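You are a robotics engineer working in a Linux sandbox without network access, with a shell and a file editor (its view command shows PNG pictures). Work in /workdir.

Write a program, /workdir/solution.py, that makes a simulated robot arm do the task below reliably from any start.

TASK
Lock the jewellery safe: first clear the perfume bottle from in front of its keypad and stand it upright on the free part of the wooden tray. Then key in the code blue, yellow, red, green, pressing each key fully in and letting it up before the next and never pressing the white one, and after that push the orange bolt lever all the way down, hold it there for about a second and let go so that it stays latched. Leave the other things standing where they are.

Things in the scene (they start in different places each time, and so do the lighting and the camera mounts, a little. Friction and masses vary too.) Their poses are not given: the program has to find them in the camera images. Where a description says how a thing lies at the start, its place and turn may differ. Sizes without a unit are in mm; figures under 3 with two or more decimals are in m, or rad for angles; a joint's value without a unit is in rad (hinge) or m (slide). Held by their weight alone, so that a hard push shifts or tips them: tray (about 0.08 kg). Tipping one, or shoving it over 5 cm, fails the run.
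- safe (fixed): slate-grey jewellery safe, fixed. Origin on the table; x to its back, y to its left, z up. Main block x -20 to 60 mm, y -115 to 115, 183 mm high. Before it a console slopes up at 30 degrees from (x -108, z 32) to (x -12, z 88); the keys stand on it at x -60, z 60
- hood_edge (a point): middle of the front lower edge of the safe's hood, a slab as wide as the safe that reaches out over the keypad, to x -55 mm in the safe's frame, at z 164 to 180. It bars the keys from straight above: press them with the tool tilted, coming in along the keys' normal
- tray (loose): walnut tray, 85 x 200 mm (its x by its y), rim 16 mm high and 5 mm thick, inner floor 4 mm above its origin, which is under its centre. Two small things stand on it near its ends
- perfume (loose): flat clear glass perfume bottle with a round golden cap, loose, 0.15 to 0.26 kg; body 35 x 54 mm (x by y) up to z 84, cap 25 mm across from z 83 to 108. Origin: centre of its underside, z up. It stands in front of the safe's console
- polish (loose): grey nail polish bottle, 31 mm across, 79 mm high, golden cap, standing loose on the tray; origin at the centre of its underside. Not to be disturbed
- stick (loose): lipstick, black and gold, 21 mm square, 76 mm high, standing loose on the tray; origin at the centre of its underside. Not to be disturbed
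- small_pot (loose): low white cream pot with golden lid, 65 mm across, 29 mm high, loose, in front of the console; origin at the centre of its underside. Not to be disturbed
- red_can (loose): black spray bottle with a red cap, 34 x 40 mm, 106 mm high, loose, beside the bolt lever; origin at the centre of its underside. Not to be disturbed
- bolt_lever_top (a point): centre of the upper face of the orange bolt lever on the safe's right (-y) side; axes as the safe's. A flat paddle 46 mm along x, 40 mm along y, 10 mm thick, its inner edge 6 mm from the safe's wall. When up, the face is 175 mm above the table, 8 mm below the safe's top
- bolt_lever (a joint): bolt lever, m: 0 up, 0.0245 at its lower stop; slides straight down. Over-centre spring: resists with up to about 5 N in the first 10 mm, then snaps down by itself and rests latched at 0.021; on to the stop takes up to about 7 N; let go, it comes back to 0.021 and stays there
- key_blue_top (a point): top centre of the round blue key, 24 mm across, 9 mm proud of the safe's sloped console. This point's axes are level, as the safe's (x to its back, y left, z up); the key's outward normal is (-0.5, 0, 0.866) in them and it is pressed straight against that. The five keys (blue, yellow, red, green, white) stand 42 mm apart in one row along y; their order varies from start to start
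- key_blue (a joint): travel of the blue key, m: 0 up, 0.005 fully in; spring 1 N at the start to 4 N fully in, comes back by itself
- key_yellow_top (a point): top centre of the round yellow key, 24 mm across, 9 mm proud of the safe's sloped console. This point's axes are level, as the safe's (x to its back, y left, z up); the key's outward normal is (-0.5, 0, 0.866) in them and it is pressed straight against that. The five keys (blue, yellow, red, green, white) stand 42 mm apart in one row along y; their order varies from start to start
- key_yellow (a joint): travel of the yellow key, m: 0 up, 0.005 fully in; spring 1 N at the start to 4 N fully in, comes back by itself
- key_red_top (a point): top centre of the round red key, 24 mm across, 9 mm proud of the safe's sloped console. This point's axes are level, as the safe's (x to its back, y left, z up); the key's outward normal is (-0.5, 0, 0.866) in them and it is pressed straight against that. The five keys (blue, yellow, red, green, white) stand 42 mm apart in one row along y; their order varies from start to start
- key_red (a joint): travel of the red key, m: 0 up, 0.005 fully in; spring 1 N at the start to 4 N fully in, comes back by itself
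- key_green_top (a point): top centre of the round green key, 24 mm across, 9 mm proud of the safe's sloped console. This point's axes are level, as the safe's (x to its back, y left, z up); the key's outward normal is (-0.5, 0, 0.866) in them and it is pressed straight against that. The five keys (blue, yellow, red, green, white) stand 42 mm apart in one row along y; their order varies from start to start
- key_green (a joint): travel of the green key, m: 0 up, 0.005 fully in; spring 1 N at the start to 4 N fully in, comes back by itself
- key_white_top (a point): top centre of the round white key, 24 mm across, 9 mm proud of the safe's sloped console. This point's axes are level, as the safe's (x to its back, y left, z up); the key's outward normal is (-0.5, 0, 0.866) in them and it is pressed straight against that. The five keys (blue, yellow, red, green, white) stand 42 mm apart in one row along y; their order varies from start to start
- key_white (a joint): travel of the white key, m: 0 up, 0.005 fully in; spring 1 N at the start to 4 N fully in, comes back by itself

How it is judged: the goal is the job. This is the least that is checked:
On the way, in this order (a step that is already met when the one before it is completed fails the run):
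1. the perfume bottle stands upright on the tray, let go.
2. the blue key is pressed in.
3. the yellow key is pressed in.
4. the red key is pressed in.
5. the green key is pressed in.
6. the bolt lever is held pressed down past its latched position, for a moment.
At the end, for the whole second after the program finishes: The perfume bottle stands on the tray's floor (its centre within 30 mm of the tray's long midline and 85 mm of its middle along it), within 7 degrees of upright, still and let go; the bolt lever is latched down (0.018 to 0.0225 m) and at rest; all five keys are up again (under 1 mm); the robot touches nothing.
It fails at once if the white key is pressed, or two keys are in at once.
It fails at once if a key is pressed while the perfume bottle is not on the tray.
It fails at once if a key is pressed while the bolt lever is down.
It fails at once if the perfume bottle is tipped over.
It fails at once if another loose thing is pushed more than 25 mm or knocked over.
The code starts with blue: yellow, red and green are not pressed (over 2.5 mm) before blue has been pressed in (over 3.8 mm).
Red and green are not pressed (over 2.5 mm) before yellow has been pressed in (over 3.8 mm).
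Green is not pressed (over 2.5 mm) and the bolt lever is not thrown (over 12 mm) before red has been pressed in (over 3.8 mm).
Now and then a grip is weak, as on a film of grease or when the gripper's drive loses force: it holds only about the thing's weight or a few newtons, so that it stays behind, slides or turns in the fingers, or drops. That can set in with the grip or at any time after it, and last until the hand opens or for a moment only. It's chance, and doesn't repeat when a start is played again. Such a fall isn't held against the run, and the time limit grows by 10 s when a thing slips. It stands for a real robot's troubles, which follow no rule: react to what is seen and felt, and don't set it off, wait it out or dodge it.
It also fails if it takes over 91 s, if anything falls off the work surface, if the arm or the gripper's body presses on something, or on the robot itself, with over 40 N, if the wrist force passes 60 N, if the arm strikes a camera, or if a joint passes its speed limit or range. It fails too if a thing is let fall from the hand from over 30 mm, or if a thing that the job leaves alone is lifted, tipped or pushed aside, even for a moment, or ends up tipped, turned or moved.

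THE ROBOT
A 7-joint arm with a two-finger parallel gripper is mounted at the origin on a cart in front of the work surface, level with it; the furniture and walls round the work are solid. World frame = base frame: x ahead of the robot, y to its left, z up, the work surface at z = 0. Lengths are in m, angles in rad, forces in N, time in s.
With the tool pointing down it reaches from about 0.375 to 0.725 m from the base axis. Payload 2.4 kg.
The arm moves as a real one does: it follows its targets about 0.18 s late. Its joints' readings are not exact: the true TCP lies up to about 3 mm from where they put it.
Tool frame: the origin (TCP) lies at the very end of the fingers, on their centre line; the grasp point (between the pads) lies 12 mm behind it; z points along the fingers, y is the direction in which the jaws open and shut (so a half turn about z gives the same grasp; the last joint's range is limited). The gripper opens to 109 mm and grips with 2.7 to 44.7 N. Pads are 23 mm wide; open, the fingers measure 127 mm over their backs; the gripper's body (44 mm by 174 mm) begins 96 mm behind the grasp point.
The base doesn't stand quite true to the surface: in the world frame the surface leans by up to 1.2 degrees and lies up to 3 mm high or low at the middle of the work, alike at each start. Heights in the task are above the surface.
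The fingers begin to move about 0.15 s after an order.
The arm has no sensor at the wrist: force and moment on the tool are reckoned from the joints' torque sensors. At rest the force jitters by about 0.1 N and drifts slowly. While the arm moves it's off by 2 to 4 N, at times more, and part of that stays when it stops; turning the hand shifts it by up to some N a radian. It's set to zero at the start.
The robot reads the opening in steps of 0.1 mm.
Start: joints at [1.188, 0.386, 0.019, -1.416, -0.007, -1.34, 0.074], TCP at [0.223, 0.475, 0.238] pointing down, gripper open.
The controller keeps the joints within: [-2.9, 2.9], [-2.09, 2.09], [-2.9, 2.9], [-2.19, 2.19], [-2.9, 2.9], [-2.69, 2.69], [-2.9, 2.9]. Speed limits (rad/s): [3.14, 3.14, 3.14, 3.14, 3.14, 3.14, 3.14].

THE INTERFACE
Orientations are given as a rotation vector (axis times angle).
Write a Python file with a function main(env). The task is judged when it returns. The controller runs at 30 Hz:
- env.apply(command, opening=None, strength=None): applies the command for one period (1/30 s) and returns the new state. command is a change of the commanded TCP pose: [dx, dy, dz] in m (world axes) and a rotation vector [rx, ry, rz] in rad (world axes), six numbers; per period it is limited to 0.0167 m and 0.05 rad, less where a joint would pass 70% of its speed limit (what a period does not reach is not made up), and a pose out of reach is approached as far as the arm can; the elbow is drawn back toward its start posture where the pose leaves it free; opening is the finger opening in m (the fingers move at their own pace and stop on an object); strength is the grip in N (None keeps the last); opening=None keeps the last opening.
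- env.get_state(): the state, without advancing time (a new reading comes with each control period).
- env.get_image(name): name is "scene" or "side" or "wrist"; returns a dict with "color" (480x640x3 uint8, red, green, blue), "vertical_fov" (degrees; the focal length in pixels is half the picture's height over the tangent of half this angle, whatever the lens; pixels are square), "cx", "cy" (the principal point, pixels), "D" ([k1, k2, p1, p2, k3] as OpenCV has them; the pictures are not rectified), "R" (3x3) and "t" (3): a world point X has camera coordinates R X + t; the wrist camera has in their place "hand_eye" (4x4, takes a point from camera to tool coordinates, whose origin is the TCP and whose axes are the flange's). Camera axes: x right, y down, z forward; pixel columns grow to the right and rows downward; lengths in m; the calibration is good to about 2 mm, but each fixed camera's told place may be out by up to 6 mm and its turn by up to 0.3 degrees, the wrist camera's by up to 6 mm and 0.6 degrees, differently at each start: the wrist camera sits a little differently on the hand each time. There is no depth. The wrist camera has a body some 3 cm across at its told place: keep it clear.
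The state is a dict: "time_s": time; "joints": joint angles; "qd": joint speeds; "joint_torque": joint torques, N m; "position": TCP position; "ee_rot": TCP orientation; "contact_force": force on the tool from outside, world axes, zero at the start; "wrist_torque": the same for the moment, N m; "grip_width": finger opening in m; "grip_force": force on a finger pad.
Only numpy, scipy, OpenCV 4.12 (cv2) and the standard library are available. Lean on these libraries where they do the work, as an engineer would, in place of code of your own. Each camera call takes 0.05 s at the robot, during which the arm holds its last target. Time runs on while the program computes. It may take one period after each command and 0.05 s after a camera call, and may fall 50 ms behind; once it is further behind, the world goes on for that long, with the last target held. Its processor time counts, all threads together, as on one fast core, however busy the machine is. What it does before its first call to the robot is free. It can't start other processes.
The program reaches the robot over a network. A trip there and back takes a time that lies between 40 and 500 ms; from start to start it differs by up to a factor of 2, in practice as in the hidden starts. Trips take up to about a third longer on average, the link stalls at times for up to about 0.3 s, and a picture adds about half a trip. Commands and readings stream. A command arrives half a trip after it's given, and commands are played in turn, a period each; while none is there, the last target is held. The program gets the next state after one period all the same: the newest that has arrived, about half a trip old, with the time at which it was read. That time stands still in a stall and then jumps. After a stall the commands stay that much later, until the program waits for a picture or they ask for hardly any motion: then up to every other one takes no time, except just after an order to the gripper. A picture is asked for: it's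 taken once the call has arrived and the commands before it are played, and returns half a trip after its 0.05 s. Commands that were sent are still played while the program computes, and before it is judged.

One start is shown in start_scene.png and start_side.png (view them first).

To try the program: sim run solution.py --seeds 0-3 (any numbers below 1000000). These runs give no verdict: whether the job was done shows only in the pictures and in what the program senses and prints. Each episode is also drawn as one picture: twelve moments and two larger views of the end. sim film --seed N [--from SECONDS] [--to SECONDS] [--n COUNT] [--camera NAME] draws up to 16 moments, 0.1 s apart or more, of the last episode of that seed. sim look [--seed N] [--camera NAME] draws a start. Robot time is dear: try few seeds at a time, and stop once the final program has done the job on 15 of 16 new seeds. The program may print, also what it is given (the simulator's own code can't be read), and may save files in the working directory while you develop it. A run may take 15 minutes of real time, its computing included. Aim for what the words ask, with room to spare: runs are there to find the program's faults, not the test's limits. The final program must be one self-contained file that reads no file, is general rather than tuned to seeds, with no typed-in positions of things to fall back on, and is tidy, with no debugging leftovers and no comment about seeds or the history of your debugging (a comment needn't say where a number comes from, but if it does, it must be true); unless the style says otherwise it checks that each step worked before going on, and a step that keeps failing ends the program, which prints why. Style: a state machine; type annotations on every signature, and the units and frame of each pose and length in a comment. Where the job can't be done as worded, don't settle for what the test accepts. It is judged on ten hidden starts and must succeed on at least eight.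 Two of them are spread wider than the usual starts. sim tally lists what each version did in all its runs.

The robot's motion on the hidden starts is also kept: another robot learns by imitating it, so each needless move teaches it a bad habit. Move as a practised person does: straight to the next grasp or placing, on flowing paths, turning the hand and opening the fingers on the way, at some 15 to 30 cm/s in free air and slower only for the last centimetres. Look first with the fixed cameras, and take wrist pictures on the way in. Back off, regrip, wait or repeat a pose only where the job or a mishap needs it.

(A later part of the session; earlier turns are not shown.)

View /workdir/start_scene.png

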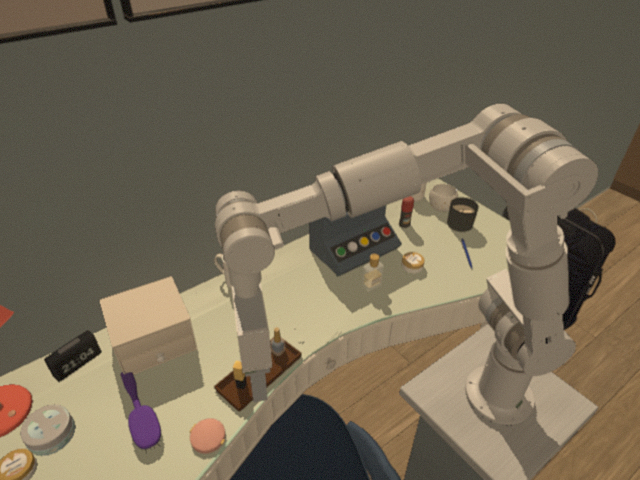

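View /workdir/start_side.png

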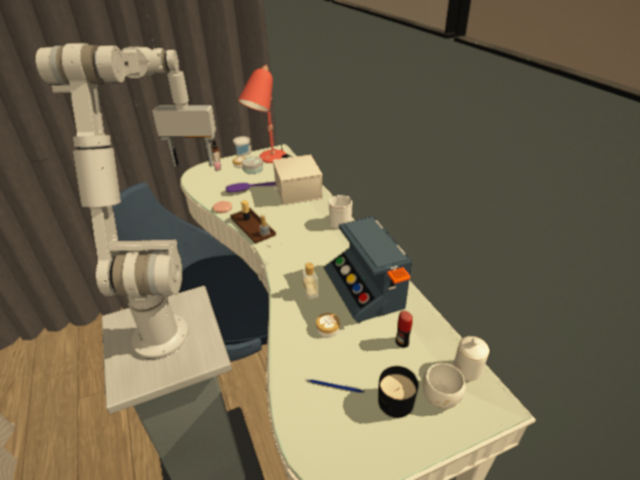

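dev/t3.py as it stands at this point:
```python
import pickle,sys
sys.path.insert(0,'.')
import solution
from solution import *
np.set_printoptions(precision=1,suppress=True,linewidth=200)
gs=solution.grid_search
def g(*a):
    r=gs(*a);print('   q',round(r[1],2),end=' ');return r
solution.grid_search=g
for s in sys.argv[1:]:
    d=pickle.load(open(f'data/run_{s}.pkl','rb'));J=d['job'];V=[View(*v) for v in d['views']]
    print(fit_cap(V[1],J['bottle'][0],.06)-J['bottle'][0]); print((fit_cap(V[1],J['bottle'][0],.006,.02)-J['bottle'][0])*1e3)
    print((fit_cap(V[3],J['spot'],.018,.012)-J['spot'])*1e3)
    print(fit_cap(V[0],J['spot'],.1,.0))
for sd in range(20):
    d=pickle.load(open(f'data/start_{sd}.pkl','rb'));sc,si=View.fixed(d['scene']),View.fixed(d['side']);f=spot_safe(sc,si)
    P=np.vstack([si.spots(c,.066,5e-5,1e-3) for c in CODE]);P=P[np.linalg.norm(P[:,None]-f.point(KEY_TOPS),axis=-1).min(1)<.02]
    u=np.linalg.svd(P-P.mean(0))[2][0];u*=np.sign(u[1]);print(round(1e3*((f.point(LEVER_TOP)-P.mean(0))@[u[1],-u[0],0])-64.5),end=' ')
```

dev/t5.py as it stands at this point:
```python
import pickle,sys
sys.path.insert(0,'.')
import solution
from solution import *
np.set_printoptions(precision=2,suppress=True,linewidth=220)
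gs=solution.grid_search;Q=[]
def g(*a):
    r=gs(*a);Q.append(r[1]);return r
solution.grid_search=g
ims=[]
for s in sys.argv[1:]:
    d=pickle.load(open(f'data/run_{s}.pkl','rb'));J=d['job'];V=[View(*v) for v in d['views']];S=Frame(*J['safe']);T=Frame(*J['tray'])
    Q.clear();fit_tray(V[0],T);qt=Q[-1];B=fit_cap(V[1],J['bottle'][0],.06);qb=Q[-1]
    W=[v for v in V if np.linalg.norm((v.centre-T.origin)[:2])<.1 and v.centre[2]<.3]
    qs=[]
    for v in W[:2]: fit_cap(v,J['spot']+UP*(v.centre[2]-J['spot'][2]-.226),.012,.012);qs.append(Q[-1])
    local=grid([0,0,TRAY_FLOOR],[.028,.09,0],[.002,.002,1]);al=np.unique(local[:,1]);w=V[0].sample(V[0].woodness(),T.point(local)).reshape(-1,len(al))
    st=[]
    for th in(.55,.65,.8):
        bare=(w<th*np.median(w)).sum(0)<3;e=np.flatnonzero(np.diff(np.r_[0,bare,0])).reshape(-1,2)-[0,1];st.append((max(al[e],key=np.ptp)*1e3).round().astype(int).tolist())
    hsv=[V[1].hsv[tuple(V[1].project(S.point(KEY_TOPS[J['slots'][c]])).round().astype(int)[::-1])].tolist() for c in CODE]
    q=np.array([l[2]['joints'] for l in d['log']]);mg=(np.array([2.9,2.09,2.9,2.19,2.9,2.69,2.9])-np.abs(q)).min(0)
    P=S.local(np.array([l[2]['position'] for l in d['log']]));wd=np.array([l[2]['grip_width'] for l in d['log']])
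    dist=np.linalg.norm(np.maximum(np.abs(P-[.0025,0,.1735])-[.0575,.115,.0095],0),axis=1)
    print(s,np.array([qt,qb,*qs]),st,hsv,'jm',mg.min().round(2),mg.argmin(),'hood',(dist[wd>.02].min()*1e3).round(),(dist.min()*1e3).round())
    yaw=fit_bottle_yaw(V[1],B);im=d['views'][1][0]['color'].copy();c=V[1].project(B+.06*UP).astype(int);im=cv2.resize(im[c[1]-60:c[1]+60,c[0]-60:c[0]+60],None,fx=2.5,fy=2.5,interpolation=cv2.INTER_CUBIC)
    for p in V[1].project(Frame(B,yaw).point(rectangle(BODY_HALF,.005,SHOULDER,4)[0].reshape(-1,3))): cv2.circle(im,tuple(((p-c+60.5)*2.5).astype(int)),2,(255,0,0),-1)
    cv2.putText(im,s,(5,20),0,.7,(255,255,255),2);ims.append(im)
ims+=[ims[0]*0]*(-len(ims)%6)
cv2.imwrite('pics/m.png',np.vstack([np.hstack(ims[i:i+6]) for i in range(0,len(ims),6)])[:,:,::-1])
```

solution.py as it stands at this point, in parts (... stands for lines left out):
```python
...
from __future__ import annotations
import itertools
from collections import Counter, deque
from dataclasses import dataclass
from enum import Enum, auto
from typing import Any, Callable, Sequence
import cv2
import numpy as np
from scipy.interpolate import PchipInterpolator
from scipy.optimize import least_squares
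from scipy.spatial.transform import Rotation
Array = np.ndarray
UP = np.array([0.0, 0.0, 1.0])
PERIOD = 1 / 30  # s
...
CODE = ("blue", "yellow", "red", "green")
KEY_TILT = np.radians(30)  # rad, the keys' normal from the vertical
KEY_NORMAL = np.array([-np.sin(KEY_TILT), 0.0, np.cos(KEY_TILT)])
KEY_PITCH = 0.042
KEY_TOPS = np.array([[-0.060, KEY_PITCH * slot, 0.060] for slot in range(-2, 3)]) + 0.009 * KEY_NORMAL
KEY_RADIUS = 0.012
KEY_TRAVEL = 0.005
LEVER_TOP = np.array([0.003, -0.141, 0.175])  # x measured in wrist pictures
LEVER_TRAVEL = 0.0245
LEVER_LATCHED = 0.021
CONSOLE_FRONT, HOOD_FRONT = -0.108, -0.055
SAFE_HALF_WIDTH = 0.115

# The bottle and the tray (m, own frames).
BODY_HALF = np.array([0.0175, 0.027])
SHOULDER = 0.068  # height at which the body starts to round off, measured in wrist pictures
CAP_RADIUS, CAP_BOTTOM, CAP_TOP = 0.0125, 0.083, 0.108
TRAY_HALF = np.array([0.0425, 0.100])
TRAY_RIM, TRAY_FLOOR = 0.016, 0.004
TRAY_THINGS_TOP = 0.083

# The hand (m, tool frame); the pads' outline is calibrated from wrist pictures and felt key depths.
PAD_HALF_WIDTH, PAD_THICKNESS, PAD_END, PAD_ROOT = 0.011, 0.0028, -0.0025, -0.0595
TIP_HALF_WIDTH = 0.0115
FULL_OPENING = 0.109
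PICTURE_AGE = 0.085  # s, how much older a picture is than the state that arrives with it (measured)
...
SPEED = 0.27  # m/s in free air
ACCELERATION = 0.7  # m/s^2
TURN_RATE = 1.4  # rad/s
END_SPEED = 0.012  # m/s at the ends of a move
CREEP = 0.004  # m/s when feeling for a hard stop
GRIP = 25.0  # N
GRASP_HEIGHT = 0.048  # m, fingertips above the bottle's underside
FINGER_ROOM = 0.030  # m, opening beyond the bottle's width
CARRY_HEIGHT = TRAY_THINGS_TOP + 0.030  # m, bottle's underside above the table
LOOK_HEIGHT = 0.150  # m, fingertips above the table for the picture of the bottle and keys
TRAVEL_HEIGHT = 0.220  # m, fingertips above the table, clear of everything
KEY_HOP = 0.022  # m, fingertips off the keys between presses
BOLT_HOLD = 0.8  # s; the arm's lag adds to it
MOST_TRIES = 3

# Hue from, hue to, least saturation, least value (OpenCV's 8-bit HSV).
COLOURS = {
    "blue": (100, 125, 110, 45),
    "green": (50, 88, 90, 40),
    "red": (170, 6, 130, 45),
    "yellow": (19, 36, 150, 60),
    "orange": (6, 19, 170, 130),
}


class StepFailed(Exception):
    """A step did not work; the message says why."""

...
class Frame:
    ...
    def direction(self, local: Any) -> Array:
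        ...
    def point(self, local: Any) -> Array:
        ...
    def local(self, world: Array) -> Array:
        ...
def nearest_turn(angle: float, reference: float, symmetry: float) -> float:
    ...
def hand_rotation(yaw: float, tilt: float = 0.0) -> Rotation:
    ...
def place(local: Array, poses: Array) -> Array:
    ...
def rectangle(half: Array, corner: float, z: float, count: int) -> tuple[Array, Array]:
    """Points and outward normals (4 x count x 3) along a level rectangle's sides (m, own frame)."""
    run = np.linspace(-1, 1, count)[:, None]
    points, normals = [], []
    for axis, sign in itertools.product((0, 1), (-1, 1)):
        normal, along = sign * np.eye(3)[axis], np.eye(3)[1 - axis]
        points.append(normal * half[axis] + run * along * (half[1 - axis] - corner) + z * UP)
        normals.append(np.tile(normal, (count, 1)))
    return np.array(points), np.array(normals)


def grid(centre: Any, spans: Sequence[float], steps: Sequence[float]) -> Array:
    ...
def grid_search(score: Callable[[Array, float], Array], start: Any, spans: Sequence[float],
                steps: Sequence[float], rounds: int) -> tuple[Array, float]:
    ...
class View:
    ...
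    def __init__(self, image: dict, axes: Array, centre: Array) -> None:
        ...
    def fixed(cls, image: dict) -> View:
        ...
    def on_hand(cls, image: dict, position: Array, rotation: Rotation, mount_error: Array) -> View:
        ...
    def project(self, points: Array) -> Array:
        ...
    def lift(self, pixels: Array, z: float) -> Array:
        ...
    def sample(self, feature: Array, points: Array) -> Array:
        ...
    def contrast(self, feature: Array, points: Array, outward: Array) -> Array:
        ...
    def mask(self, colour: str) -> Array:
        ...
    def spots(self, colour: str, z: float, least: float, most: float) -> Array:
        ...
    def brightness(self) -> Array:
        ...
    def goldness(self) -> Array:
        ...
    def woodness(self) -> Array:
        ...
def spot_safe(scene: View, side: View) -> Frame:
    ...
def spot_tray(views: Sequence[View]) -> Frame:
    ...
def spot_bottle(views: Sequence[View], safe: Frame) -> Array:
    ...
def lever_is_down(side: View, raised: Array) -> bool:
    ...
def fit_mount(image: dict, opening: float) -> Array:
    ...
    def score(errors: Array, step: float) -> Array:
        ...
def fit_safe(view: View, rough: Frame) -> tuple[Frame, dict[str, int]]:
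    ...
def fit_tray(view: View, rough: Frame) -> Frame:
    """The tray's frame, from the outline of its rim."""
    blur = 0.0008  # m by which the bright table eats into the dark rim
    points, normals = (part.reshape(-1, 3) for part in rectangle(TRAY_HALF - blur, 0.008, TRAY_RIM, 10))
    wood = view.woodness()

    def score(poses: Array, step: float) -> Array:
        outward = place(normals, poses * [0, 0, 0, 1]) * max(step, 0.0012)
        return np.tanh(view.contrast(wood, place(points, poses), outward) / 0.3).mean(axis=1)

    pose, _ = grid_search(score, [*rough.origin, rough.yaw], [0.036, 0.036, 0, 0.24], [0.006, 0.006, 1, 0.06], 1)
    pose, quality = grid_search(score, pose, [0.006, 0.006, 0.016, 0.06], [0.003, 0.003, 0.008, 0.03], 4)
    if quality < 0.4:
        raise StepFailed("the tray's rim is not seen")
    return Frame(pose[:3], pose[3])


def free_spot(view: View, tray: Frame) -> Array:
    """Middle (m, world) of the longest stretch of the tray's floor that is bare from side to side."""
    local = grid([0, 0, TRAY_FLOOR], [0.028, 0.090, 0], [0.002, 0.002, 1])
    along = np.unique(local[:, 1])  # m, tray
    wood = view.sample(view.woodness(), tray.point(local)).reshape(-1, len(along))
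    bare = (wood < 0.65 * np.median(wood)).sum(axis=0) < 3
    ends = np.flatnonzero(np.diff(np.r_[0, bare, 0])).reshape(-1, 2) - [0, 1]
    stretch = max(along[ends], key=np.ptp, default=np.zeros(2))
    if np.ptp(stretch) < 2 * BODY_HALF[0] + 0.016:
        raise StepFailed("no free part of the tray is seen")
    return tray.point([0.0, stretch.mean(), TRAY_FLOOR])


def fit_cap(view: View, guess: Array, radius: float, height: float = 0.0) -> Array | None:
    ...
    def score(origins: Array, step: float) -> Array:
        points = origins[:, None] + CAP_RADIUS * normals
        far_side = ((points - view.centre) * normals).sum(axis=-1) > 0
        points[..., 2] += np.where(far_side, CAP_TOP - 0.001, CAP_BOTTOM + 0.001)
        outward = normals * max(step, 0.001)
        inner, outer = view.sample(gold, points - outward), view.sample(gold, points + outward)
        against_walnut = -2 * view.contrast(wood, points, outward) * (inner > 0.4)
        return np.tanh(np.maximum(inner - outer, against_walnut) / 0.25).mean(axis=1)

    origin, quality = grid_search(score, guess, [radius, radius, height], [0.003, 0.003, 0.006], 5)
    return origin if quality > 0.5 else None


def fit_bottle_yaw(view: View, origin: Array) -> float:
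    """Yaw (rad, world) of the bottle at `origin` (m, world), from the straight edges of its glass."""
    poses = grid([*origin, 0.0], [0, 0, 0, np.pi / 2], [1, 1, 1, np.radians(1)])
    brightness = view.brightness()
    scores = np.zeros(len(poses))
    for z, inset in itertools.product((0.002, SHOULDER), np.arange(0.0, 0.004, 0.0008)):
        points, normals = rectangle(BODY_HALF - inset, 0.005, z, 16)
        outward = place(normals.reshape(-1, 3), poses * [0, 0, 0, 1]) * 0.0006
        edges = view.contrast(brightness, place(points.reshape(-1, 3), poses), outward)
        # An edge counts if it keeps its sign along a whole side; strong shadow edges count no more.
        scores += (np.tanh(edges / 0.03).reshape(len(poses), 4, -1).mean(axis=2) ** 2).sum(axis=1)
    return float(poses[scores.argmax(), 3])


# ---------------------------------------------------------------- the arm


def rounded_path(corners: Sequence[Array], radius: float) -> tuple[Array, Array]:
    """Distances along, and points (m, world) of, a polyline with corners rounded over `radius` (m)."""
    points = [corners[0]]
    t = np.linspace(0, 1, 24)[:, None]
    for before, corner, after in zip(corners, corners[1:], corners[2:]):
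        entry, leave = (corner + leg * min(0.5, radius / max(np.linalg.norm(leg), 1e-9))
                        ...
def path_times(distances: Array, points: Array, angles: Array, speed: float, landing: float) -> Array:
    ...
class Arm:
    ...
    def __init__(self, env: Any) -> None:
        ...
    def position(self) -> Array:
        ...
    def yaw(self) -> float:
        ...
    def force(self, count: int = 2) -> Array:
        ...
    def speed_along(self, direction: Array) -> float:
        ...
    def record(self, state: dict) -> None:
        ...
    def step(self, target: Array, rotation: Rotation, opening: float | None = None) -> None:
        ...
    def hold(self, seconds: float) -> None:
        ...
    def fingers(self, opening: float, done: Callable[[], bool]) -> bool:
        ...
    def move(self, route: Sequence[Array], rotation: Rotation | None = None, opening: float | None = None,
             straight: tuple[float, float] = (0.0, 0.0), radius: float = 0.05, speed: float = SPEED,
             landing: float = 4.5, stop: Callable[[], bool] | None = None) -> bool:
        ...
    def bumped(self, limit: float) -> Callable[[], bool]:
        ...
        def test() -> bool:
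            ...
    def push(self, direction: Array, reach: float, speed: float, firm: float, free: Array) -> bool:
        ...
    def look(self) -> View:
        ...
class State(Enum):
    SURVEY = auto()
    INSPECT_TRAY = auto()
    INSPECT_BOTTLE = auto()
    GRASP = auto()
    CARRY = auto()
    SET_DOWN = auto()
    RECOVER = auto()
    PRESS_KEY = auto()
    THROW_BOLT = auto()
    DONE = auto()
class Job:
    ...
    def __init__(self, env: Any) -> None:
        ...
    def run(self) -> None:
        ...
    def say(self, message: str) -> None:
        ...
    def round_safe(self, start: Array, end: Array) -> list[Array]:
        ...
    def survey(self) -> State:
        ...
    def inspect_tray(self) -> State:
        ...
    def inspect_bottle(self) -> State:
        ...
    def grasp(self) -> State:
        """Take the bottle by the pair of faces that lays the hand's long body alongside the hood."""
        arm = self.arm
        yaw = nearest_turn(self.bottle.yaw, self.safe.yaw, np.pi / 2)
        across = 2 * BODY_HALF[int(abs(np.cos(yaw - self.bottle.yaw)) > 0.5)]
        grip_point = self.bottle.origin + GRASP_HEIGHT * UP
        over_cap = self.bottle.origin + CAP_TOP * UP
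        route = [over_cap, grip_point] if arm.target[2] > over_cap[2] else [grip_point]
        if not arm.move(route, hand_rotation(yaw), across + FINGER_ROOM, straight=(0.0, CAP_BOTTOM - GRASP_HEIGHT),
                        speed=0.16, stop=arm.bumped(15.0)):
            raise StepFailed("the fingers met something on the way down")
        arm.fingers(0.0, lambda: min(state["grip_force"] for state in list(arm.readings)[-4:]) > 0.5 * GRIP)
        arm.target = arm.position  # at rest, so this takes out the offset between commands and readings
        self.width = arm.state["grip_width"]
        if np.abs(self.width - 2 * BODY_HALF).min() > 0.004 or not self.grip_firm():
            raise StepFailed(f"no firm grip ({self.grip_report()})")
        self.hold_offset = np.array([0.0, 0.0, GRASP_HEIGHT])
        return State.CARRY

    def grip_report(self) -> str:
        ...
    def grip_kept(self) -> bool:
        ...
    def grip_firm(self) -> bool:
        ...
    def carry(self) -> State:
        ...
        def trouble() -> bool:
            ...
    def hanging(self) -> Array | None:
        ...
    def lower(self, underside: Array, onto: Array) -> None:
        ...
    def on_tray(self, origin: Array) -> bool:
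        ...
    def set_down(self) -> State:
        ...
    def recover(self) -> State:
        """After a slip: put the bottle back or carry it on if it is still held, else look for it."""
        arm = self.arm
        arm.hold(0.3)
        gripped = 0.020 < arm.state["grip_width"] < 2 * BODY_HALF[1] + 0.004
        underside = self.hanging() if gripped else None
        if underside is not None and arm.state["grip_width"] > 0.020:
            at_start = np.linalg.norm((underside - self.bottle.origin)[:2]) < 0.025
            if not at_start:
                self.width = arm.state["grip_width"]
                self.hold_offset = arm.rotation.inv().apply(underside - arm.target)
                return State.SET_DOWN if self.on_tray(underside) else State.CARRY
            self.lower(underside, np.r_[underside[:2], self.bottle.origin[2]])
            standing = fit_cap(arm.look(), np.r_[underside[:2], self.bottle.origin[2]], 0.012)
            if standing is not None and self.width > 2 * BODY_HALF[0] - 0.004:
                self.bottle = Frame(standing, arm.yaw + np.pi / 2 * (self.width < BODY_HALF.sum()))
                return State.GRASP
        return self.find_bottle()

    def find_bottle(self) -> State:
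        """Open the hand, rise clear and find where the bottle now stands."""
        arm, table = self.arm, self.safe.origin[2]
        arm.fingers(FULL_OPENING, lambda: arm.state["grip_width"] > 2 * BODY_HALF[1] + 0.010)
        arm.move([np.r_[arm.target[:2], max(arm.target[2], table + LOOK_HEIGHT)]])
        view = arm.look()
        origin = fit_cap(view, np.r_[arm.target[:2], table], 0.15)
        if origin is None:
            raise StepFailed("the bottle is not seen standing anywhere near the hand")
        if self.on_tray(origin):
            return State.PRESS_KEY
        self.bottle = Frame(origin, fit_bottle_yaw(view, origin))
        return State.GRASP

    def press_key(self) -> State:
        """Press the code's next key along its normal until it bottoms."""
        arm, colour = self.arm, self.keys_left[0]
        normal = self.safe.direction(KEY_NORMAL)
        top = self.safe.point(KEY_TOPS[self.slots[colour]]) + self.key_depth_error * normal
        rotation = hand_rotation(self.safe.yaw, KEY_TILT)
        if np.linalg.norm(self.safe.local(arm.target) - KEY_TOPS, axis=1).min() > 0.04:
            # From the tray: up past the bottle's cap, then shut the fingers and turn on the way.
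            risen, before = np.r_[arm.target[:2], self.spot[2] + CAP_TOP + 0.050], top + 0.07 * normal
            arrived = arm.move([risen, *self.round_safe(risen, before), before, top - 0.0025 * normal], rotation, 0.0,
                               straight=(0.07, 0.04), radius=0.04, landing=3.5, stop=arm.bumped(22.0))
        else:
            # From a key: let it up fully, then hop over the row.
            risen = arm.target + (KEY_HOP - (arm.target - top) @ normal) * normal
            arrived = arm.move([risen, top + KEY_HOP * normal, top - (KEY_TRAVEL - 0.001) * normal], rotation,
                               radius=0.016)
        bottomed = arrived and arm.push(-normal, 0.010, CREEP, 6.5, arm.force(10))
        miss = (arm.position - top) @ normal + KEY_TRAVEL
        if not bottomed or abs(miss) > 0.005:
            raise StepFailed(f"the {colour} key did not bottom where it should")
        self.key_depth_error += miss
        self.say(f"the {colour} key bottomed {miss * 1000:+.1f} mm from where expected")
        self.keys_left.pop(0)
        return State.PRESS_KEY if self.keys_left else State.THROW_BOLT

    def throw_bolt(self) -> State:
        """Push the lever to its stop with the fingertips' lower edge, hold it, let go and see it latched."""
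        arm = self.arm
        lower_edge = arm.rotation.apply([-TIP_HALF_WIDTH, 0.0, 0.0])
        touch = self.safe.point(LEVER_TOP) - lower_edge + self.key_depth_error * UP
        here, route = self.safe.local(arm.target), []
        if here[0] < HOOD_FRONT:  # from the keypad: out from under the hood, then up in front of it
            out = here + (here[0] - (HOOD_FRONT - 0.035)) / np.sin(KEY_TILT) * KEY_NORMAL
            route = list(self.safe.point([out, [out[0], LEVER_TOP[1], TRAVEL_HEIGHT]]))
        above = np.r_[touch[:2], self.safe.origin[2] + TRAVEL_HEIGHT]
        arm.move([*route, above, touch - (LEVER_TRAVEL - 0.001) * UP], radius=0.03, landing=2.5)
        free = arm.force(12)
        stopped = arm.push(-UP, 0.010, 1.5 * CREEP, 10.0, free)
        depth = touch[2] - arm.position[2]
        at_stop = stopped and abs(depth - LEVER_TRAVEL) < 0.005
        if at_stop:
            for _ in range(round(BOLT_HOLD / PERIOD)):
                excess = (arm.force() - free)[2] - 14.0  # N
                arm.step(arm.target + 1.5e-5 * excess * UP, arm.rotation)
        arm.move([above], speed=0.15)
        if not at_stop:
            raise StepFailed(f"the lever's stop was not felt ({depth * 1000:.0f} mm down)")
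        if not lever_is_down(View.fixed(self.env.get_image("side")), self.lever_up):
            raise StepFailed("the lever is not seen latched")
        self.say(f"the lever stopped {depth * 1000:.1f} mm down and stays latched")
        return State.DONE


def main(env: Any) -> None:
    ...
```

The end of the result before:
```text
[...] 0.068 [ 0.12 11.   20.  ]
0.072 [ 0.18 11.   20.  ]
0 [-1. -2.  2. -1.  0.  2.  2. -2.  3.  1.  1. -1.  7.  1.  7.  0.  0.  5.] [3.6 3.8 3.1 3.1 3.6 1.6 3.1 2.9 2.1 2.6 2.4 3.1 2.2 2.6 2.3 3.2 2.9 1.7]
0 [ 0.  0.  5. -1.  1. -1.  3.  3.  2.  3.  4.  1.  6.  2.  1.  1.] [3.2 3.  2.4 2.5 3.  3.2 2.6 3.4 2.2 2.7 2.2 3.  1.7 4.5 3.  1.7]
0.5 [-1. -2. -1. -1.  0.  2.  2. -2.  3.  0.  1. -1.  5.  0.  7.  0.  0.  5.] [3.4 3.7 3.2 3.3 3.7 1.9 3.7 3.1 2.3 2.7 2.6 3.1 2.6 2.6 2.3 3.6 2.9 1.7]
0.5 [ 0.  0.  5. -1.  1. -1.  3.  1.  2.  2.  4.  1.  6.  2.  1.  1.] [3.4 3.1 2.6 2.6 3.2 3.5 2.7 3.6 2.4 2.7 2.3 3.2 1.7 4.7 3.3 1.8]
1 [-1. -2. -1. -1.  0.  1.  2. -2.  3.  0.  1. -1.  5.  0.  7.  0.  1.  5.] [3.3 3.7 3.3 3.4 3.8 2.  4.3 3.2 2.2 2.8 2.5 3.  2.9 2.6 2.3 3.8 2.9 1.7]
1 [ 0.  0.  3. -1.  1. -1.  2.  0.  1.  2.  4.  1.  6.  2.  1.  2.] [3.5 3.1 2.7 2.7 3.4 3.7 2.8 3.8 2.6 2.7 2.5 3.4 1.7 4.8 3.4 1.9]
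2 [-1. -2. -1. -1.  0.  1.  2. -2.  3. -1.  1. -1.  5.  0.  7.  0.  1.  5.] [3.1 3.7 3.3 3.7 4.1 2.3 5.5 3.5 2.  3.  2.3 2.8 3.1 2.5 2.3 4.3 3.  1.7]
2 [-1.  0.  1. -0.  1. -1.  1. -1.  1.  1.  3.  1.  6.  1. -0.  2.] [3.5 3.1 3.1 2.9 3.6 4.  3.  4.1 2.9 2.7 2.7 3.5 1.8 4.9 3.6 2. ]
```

```bash
cd /workdir; python3 - <<'E'
s=open('solution.py').read()
def rep(a,b):
    global s
    assert s.count(a)==1,a
    s=s.replace(a,b)
def between(a,b,new):
    global s
    i=s.index(a);j=s.index(b,i);s=s[:i]+new+s[j:]
between("def fit_bottle_yaw","\n\n# ---------------------------------------------------------------- the arm",'''def fit_bottle_yaw(view: View, origin: Array) -> float:
    """Yaw (rad, world) of the bottle at `origin` (m, world), from the edges of its perfume and glass."""
    poses = grid([*origin, 0.0], [0, 0, 0, np.pi / 2], [1, 1, 1, np.radians(1)])
    gold, brightness = view.goldness(), view.brightness()

    def outline(half: Array, z: float) -> tuple[Array, Array]:
        points, normals = rectangle(half, 0.004, z, 14)
        return place(points, poses), place(normals, poses * [0, 0, 0, 1]) * 0.0007

    points, outward = outline(LIQUID_HALF, LIQUID_LEVEL)
    beside_cap = view.sample(gold, points - outward) < 0.55
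    liquid = (np.tanh(view.contrast(gold, points, outward) / 0.03) * beside_cap).mean(axis=1)
    # Glass is lighter or darker as the light falls: an edge counts if it keeps its sign along a side.
    glass = [np.tanh(view.contrast(brightness, *outline(BODY_HALF - inset, z)) / 0.05)
             .reshape(len(poses), 4, -1).mean(axis=2) ** 2
             for z in (0.002, SHOULDER) for inset in np.arange(0.0, 0.009, 0.001)]
    return float(poses[(liquid + 2 * np.mean(glass, axis=(0, 2))).argmax(), 3])
''')
rep("    return np.array(points), np.array(normals)\n","    return np.vstack(points), np.vstack(normals)\n")
rep("Points and outward normals (4 x count x 3) along a level rectangle's sides (m, own frame).","Points (m, own frame) and outward normals, `count` a side, of a level rectangle less its corners.")
rep("(part.reshape(-1, 3) for part in rectangle(TRAY_HALF - blur, 0.008, TRAY_RIM, 10))","rectangle(TRAY_HALF - blur, 0.008, TRAY_RIM, 10)")
rep("CAP_RADIUS, CAP_BOTTOM","LIQUID_HALF, LIQUID_LEVEL = np.array([0.014, 0.023]), 0.040  # measured in wrist pictures\nCAP_RADIUS, CAP_BOTTOM")
rep("outward) / 0.3).mean","outward) / 0.2).mean");rep("quality < 0.4:","quality < 0.35:")
rep("against_walnut) / 0.25)","against_walnut) / 0.15)")
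rep("(inner > 0.4)","(inner > 0.35)")
rep('"orange": (6, 19, 170, 130)','"orange": (7, 19, 150, 55)')
rep('(100, 125, 110, 45)','(100, 125, 95, 30)');rep('(50, 88, 90, 40)','(48, 88, 80, 28)');rep('(170, 6, 130, 45)','(170, 6, 120, 35)');rep('(19, 36, 150, 60)','(17, 36, 140, 45)')
rep("0.65 * np.median(wood)","0.7 * np.median(wood)")
rep("2 * BODY_HALF).min() > 0.004 or","2 * BODY_HALF + 0.001).min() > 0.002 or")
between("            standing = fit_cap(arm.look(), np.r_[underside","        return self.find_bottle()",'''            view = arm.look()
            standing = fit_cap(view, np.r_[underside[:2], self.bottle.origin[2]], 0.012)
            if standing is not None:
                self.bottle = Frame(standing, fit_bottle_yaw(view, standing))
                return State.GRASP
''')
rep("""        top = self.safe.point(KEY_TOPS[self.slots[colour]]) + self.key_depth_error * normal
        rotation = hand_rotation(self.safe.yaw, KEY_TILT)
""","""        # A near keypad folds the elbow to its limit; a little less tilt moves the wrist out.
        nearest = np.linalg.norm(self.safe.point(KEY_TOPS)[:, :2], axis=1).min()  # m from the base axis
        tilt = np.interp(nearest, [0.43, 0.52], [KEY_TILT - 0.17, KEY_TILT])
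        rotation = hand_rotation(self.safe.yaw, tilt)
        proud = TIP_HALF_WIDTH * np.sin(KEY_TILT - tilt) + self.key_depth_error
        top = self.safe.point(KEY_TOPS[self.slots[colour]]) + proud * normal  # the fingertips at first touch
""")
rep("(LEVER_TRAVEL - 0.001) * UP]","(LEVER_TRAVEL - 0.0005) * UP]")
open('solution.py','w').write(s)
E
sed -i 's/\[0\].reshape(-1,3)/[0]/' dev/t5.py
cat > dev/t9.py <<'E'
import pickle,sys
sys.path.insert(0,'.')
import solution
from solution import *
np.set_printoptions(precision=2,suppress=True,linewidth=220)
gs=solution.grid_search;Q=[]
def g(*a):
    r=gs(*a);Q.append(r[1]);return r
solution.grid_search=g
ims=[]
for sd in range(60):
    d=pickle.load(open(f'data/start_{sd}.pkl','rb'))
    sc,si=View.fixed(d['scene']),View.fixed(d['side'])
    s=spot_safe(sc,si); tr=spot_tray([sc,si]); b=spot_bottle([sc,si],s);m=fit_mount(d['wrist'],d['state']['grip_width'])
    print(sd,(s.origin[:2]*1e3).round(),round(np.degrees(s.yaw)),'keyr',np.linalg.norm(s.point(KEY_TOPS)[:,:2],axis=1).min().round(3),'tray',(tr.origin[:2]*1e3).round(),round(np.degrees(nearest_turn(tr.yaw,0,np.pi))),'b',(s.local(b)[:2]*1e3).round(),np.hypot(*b[:2]).round(3),'mount',m*1e3,round(Q[-1],2),lever_is_down(si,s.point(LEVER_TOP)))
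    im=d['side']['color'].copy()
    for P in (s.point(KEY_TOPS),[b+.1*UP],tr.point(rectangle(TRAY_HALF,0,.016,4)[0])):
        for p in si.project(np.array(P)): cv2.circle(im,tuple(p.round().astype(int)),1,(255,0,255),-1)
    im=cv2.resize(im[185:335,235:425],(240,190));cv2.putText(im,str(sd),(5,185),0,.5,(0,0,255),1);ims.append(im)
cv2.imwrite('pics/m.png',np.vstack([np.hstack(ims[20+i*8:28+i*8]) for i in range(5)])[:,:,::-1])
for s in [0,1,2,3,4,5,6,7,9,11,12,13,14,15,16,18]:
    d=pickle.load(open(f'data/run_{s}.pkl','rb'));J=d['job'];V=[View(*v) for v in d['views']]
    r=spot_safe(View.fixed(d['pics'][0][1]),View.fixed(d['pics'][1][1]));f,sl=fit_safe(V[1],r);q=[]
    fit_tray(V[0],Frame(*J['tray']));q.append(Q[-1]);fit_cap(V[1],J['bottle'][0],.06);q.append(Q[-1]);fit_cap(V[3],J['spot'],.012,.012);q.append(Q[-1])
    fit_cap(V[0],J['spot'],.012,.012);q.append(Q[-1]);fit_cap(V[0],J['spot'],.1);q.append(Q[-1]);fit_cap(V[1],f.point([-.17,-.09,0]),.04);q.append(Q[-1])
    print(s,sl==J['slots'],((f.origin-J['safe'][0])*1e3).round(1),np.array(q),[lever_is_down(View.fixed(p[1]),r.point(LEVER_TOP)) for p in d['pics'] if p[0]=='side'])
E
python3 dev/t9.py
```

View /workdir/pics/m.png

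```text
0 [611.  -7.] -19 keyr 0.526 tray [515. 333.] 5 b [-163.   48.] 0.481 mount [ 2.11 -2.92  0.97] 0.73 False
1 [588.  65.] 1 keyr 0.525 tray [465. 350.] 15 b [-169.   48.] 0.432 mount [1.46 2.92 0.81] 0.61 False
2 [636.  10.] -10 keyr 0.561 tray [520. 343.] -13 b [-163.   69.] 0.498 mount [ 3.58 -1.95 -0.81] 0.66 False
3 [590. -50.] 13 keyr 0.509 tray [392. 379.] -12 b [-151.   45.] 0.435 mount [-1.14 -1.14  2.27] 0.74 False
4 [599.  55.] -13 keyr 0.517 tray [476. 332.] -4 b [-160.   39.] 0.471 mount [-2.27 -1.3  -4.88] 0.57 False
5 [594.  79.] 2 keyr 0.533 tray [474. 329.] 7 b [-160.   30.] 0.445 mount [-4.88 -2.44 -2.44] 0.66 False
6 [627. -82.] 11 keyr 0.548 tray [429. 248.] 13 b [-154.    9.] 0.486 mount [-0.65 -2.92  4.23] 0.7 False
7 [635.  65.] 0 keyr 0.571 tray [435. 439.] 1 b [-166.   15.] 0.475 mount [-0.65  0.33  1.3 ] 0.75 False
8 [610.   2.] -14 keyr 0.531 tray [483. 316.] 4 b [-154.   60.] 0.486 mount [0.81 0.97 1.46] 0.7 False
9 [599. -33.] -11 keyr 0.53 tray [464. 220.] -13 b [-169.   33.] 0.441 mount [-0.97 -3.58  1.62] 0.57 False
10 [617.  -0.] -2 keyr 0.552 tray [463. 284.] 6 b [-157.   60.] 0.467 mount [ 2.6   2.76 -3.25] 0.71 False
11 [615.  52.] -19 keyr 0.527 tray [474. 335.] -12 b [-166.   -3.] 0.468 mount [ 3.74 -2.92 -1.79] 0.68 False
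12 [638.  52.] -2 keyr 0.571 tray [538. 339.] 9 b [-160.   24.] 0.486 mount [-2.6  -0.49  3.58] 0.71 False
13 [594.  18.] 10 keyr 0.524 tray [474. 341.] -9 b [-157.   30.] 0.435 mount [-0.81 -4.22  2.6 ] 0.66 False
14 [ 542. -155.] 15 keyr 0.467 tray [424. 270.] 14 b [-151.    6.] 0.436 mount [ 1.62 -2.44  0.49] 0.6 False
15 [559. -63.] -25 keyr 0.478 tray [421. 403.] -7 b [-163.   36.] 0.429 mount [-1.62  4.39  3.58] 0.57 False
16 [628. -64.] -6 keyr 0.567 tray [469. 314.] 6 b [-163.   69.] 0.474 mount [2.44 0.   3.25] 0.55 False
17 [594. -77.] -6 keyr 0.535 tray [457. 325.] 13 b [-160.   54.] 0.44 mount [-4.22  0.    4.06] 0.71 False
18 [589. -53.] -28 keyr 0.502 tray [437. 452.] 2 b [-154.    3.] 0.454 mount [ 2.76 -1.79  3.9 ] 0.73 False
19 [630.  35.] -5 keyr 0.56 tray [521. 307.] 5 b [-160.    6.] 0.474 mount [0.81 2.11 0.  ] 0.62 False
20 [585. -55.] -19 keyr 0.51 tray [443. 305.] -11 b [-166.   39.] 0.441 mount [-0.97 -1.3   2.27] 0.64 False
21 [638. -53.] -1 keyr 0.575 tray [449. 397.] 8 b [-160.   -9.] 0.481 mount [-2.76 -1.46  1.62] 0.64 False
22 [588. -44.] 10 keyr 0.51 tray [503. 319.] 2 b [-160.   51.] 0.422 mount [ 0.65 -1.95 -2.27] 0.69 False
23 [629.   7.] 2 keyr 0.565 tray [507. 286.] 14 b [-154.    3.] 0.475 mount [ 0.49 -1.62  4.88] 0.73 False
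24 [569. -97.] 5 keyr 0.498 tray [413. 335.] -1 b [-148.   12.] 0.431 mount [-5.85  3.58 -2.27] 0.72 False
25 [ 596. -129.] 5 keyr 0.527 tray [484. 208.] -3 b [-154.   -9.] 0.469 mount [1.62 2.6  0.16] 0.72 False
26 [ 622. -138.] 1 keyr 0.56 tray [436. 380.] -1 b [-154.   27.] 0.481 mount [4.22 0.33 1.3 ] 0.67 False
27 [ 591. -105.] -28 keyr 0.517 tray [448. 390.] -2 b [-160.    3.] 0.453 mount [-1.3  -4.88 -1.95] 0.69 False
28 [589.  59.] -1 keyr 0.523 tray [464. 396.] 12 b [-154.    9.] 0.441 mount [-3.74  1.46 -2.44] 0.75 False
29 [575. -62.] -28 keyr 0.491 tray [461. 338.] -7 b [-160.    6.] 0.437 mount [ 2.11 -1.79  2.44] 0.7 False
30 [ 611. -135.] -10 keyr 0.561 tray [503. 338.] -5 b [-169.   60.] 0.457 mount [ 2.44 -1.14 -2.92] 0.63 False
31 [610. -38.] 0 keyr 0.546 tray [491. 241.] 6 b [-154.   12.] 0.457 mount [-3.74 -5.36  0.97] 0.69 False
32 [583.  56.] -7 keyr 0.509 tray [389. 390.] 3 b [-157.   54.] 0.453 mount [-0.97 -0.16  2.44] 0.67 False
33 [551. -75.] -25 keyr 0.474 tray [390. 351.] 10 b [-160.   54.] 0.432 mount [-6.01 -1.14 -1.14] 0.65 False
34 [629. -68.] -12 keyr 0.566 tray [541. 210.] 5 b [-148.   -3.] 0.486 mount [2.6  1.14 0.81] 0.73 False
35 [ 597. -115.] -8 keyr 0.543 tray [481. 233.] -13 b [-169.   12.] 0.439 mount [ 2.44 -2.27 -4.55] 0.67 False
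36 [606.  48.] 2 keyr 0.543 tray [504. 332.] 0 b [-163.   57.] 0.453 mount [-1.62 -3.25 -2.92] 0.71 False
37 [579. -96.] -14 keyr 0.52 tray [384. 397.] -12 b [-169.   66.] 0.431 mount [ 0.65  0.33 -3.9 ] 0.67 False
38 [599. -58.] -5 keyr 0.538 tray [467. 245.] -7 b [-151.   33.] 0.452 mount [ 2.11 -2.11  1.46] 0.53 False
39 [600.  12.] -1 keyr 0.536 tray [478. 289.] -3 b [-166.   69.] 0.443 mount [-3.09 -3.74 -0.16] 0.66 False
40 [645.   4.] 5 keyr 0.579 tray [472. 361.] -2 b [-157.   33.] 0.487 mount [ 0.    2.92 -4.88] 0.74 False
41 [637.   7.] 8 keyr 0.567 tray [500. 320.] 12 b [-160.   12.] 0.477 mount [-3.9  -1.14  4.55] 0.75 False
42 [616.  46.] 2 keyr 0.552 tray [399. 410.] 6 b [-157.   24.] 0.463 mount [-0.49  1.3   0.16] 0.65 False
43 [ 625. -158.] -13 keyr 0.58 tray [450. 235.] -5 b [-157.   36.] 0.488 mount [-5.04 -0.97  1.14] 0.72 False
44 [603. -67.] -4 keyr 0.542 tray [476. 235.] 8 b [-169.   72.] 0.44 mount [0.   2.76 4.06] 0.75 False
45 [604.   4.] 1 keyr 0.539 tray [428. 385.] -12 b [-166.    6.] 0.438 mount [ 1.95 -0.81 -1.62] 0.72 False
46 [ 607. -107.] -15 keyr 0.549 tray [477. 311.] 5 b [-160.   30.] 0.462 mount [-4.88 -0.65  0.  ] 0.64 False
47 [594. -73.] -12 keyr 0.531 tray [451. 280.] 2 b [-160.   72.] 0.453 mount [-3.09 -0.33 -3.58] 0.72 False
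48 [602.  -7.] -24 keyr 0.512 tray [428. 424.] 13 b [-154.   66.] 0.501 mount [-6.17  2.6  -2.11] 0.71 False
49 [653. -41.] -2 keyr 0.589 tray [529. 282.] -8 b [-163.   54.] 0.493 mount [-3.58 -3.25  0.49] 0.65 False
50 [562. -60.] -14 keyr 0.496 tray [424. 339.] 9 b [-163.   75.] 0.424 mount [-0.81 -3.41  0.49] 0.72 False
51 [605. -83.] 1 keyr 0.539 tray [465. 319.] 2 b [-169.   36.] 0.439 mount [-2.6   0.81 -5.36] 0.67 False
52 [573.  -7.] -26 keyr 0.482 tray [432. 236.] -7 b [-166.   18.] 0.439 mount [ 3.09 -0.33 -4.71] 0.72 False
53 [589. -59.] 7 keyr 0.516 tray [500. 329.] -12 b [-157.   39.] 0.431 mount [-2.27  0.   -3.09] 0.63 False
54 [619.   5.] -12 keyr 0.542 tray [538. 319.] -14 b [-166.   63.] 0.479 mount [-0.97  2.27 -4.39] 0.71 False
55 [625. -14.] -4 keyr 0.56 tray [469. 314.] -5 b [-169.   54.] 0.464 mount [-4.23  0.33  3.9 ] 0.73 False
56 [ 562. -132.] 20 keyr 0.478 tray [424. 376.] 12 b [-157.   45.] 0.423 mount [-4.55 -2.92 -2.27] 0.61 False
57 [ 563. -146.] -3 keyr 0.506 tray [421. 248.] 8 b [-157.   18.] 0.424 mount [-3.9  -0.65  4.06] 0.71 False
58 [577.  86.] -10 keyr 0.499 tray [449. 358.] -4 b [-166.   36.] 0.446 mount [-4.06  0.97  0.33] 0.6 False
59 [596.  37.] 7 keyr 0.531 tray [470. 388.] 9 b [-169.   15.] 0.427 mount [-2.92  0.49 -1.3 ] 0.68 False
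0 True [0.  0.  0.1] [0.9  0.93 0.96 0.09 0.69 0.48] [False, True]
1 True [-0.   0.   0.2] [0.69 0.87 0.86 0.24 0.48 0.41] [False, True]
2 True [-0.1 -0.   0.1] [0.86 0.93 0.78 0.22 0.72 0.37] [False, True]
3 True [-0.  -0.   0.1] [0.82 0.93 0.72 0.28 0.73 0.5 ] [False, True]
4 True [0. 0. 0.] [0.93 0.92 0.83 0.21 0.75 0.49] [False, True]
5 True [ 0.  -0.  -0.1] [0.86 0.98 0.83 0.12 0.79 0.44] [False, True]
6 True [-0.  -0.1 -0.3] [0.87 0.98 0.92 0.26 0.76 0.51] [False, True]
7 True [ 0.  -0.1 -0.3] [0.94 0.95 0.81 0.29 0.75 0.5 ] [False, True]
9 True [-0.  0. -0.] [0.82 0.91 0.83 0.36 0.54 0.47] [False, True]
11 True [-0.  0. -0.] [0.9  0.96 0.76 0.18 0.75 0.46] [False, True]
12 True [-0.1  0.  -0. ] [0.95 0.97 0.9  0.23 0.53 0.43] [False, True]
13 True [-0.  0.  0.] [0.76 0.91 0.83 0.3  0.5  0.53] [False, True]
14 True [-0.  -0.  -0.2] [0.63 0.85 0.64 0.25 0.56 0.44] [False, True, True, True]
15 True [-0.  -0.   0.1] [0.87 0.91 0.86 0.24 0.68 0.47] [False, True]
16 True [-0.  -0.  -0.5] [0.87 0.89 0.81 0.28 0.68 0.47] [False, True]
18 True [-0.  -0.   0.1] [0.85 0.95 0.84 0.25 0.51 0.52] [False, True]
```

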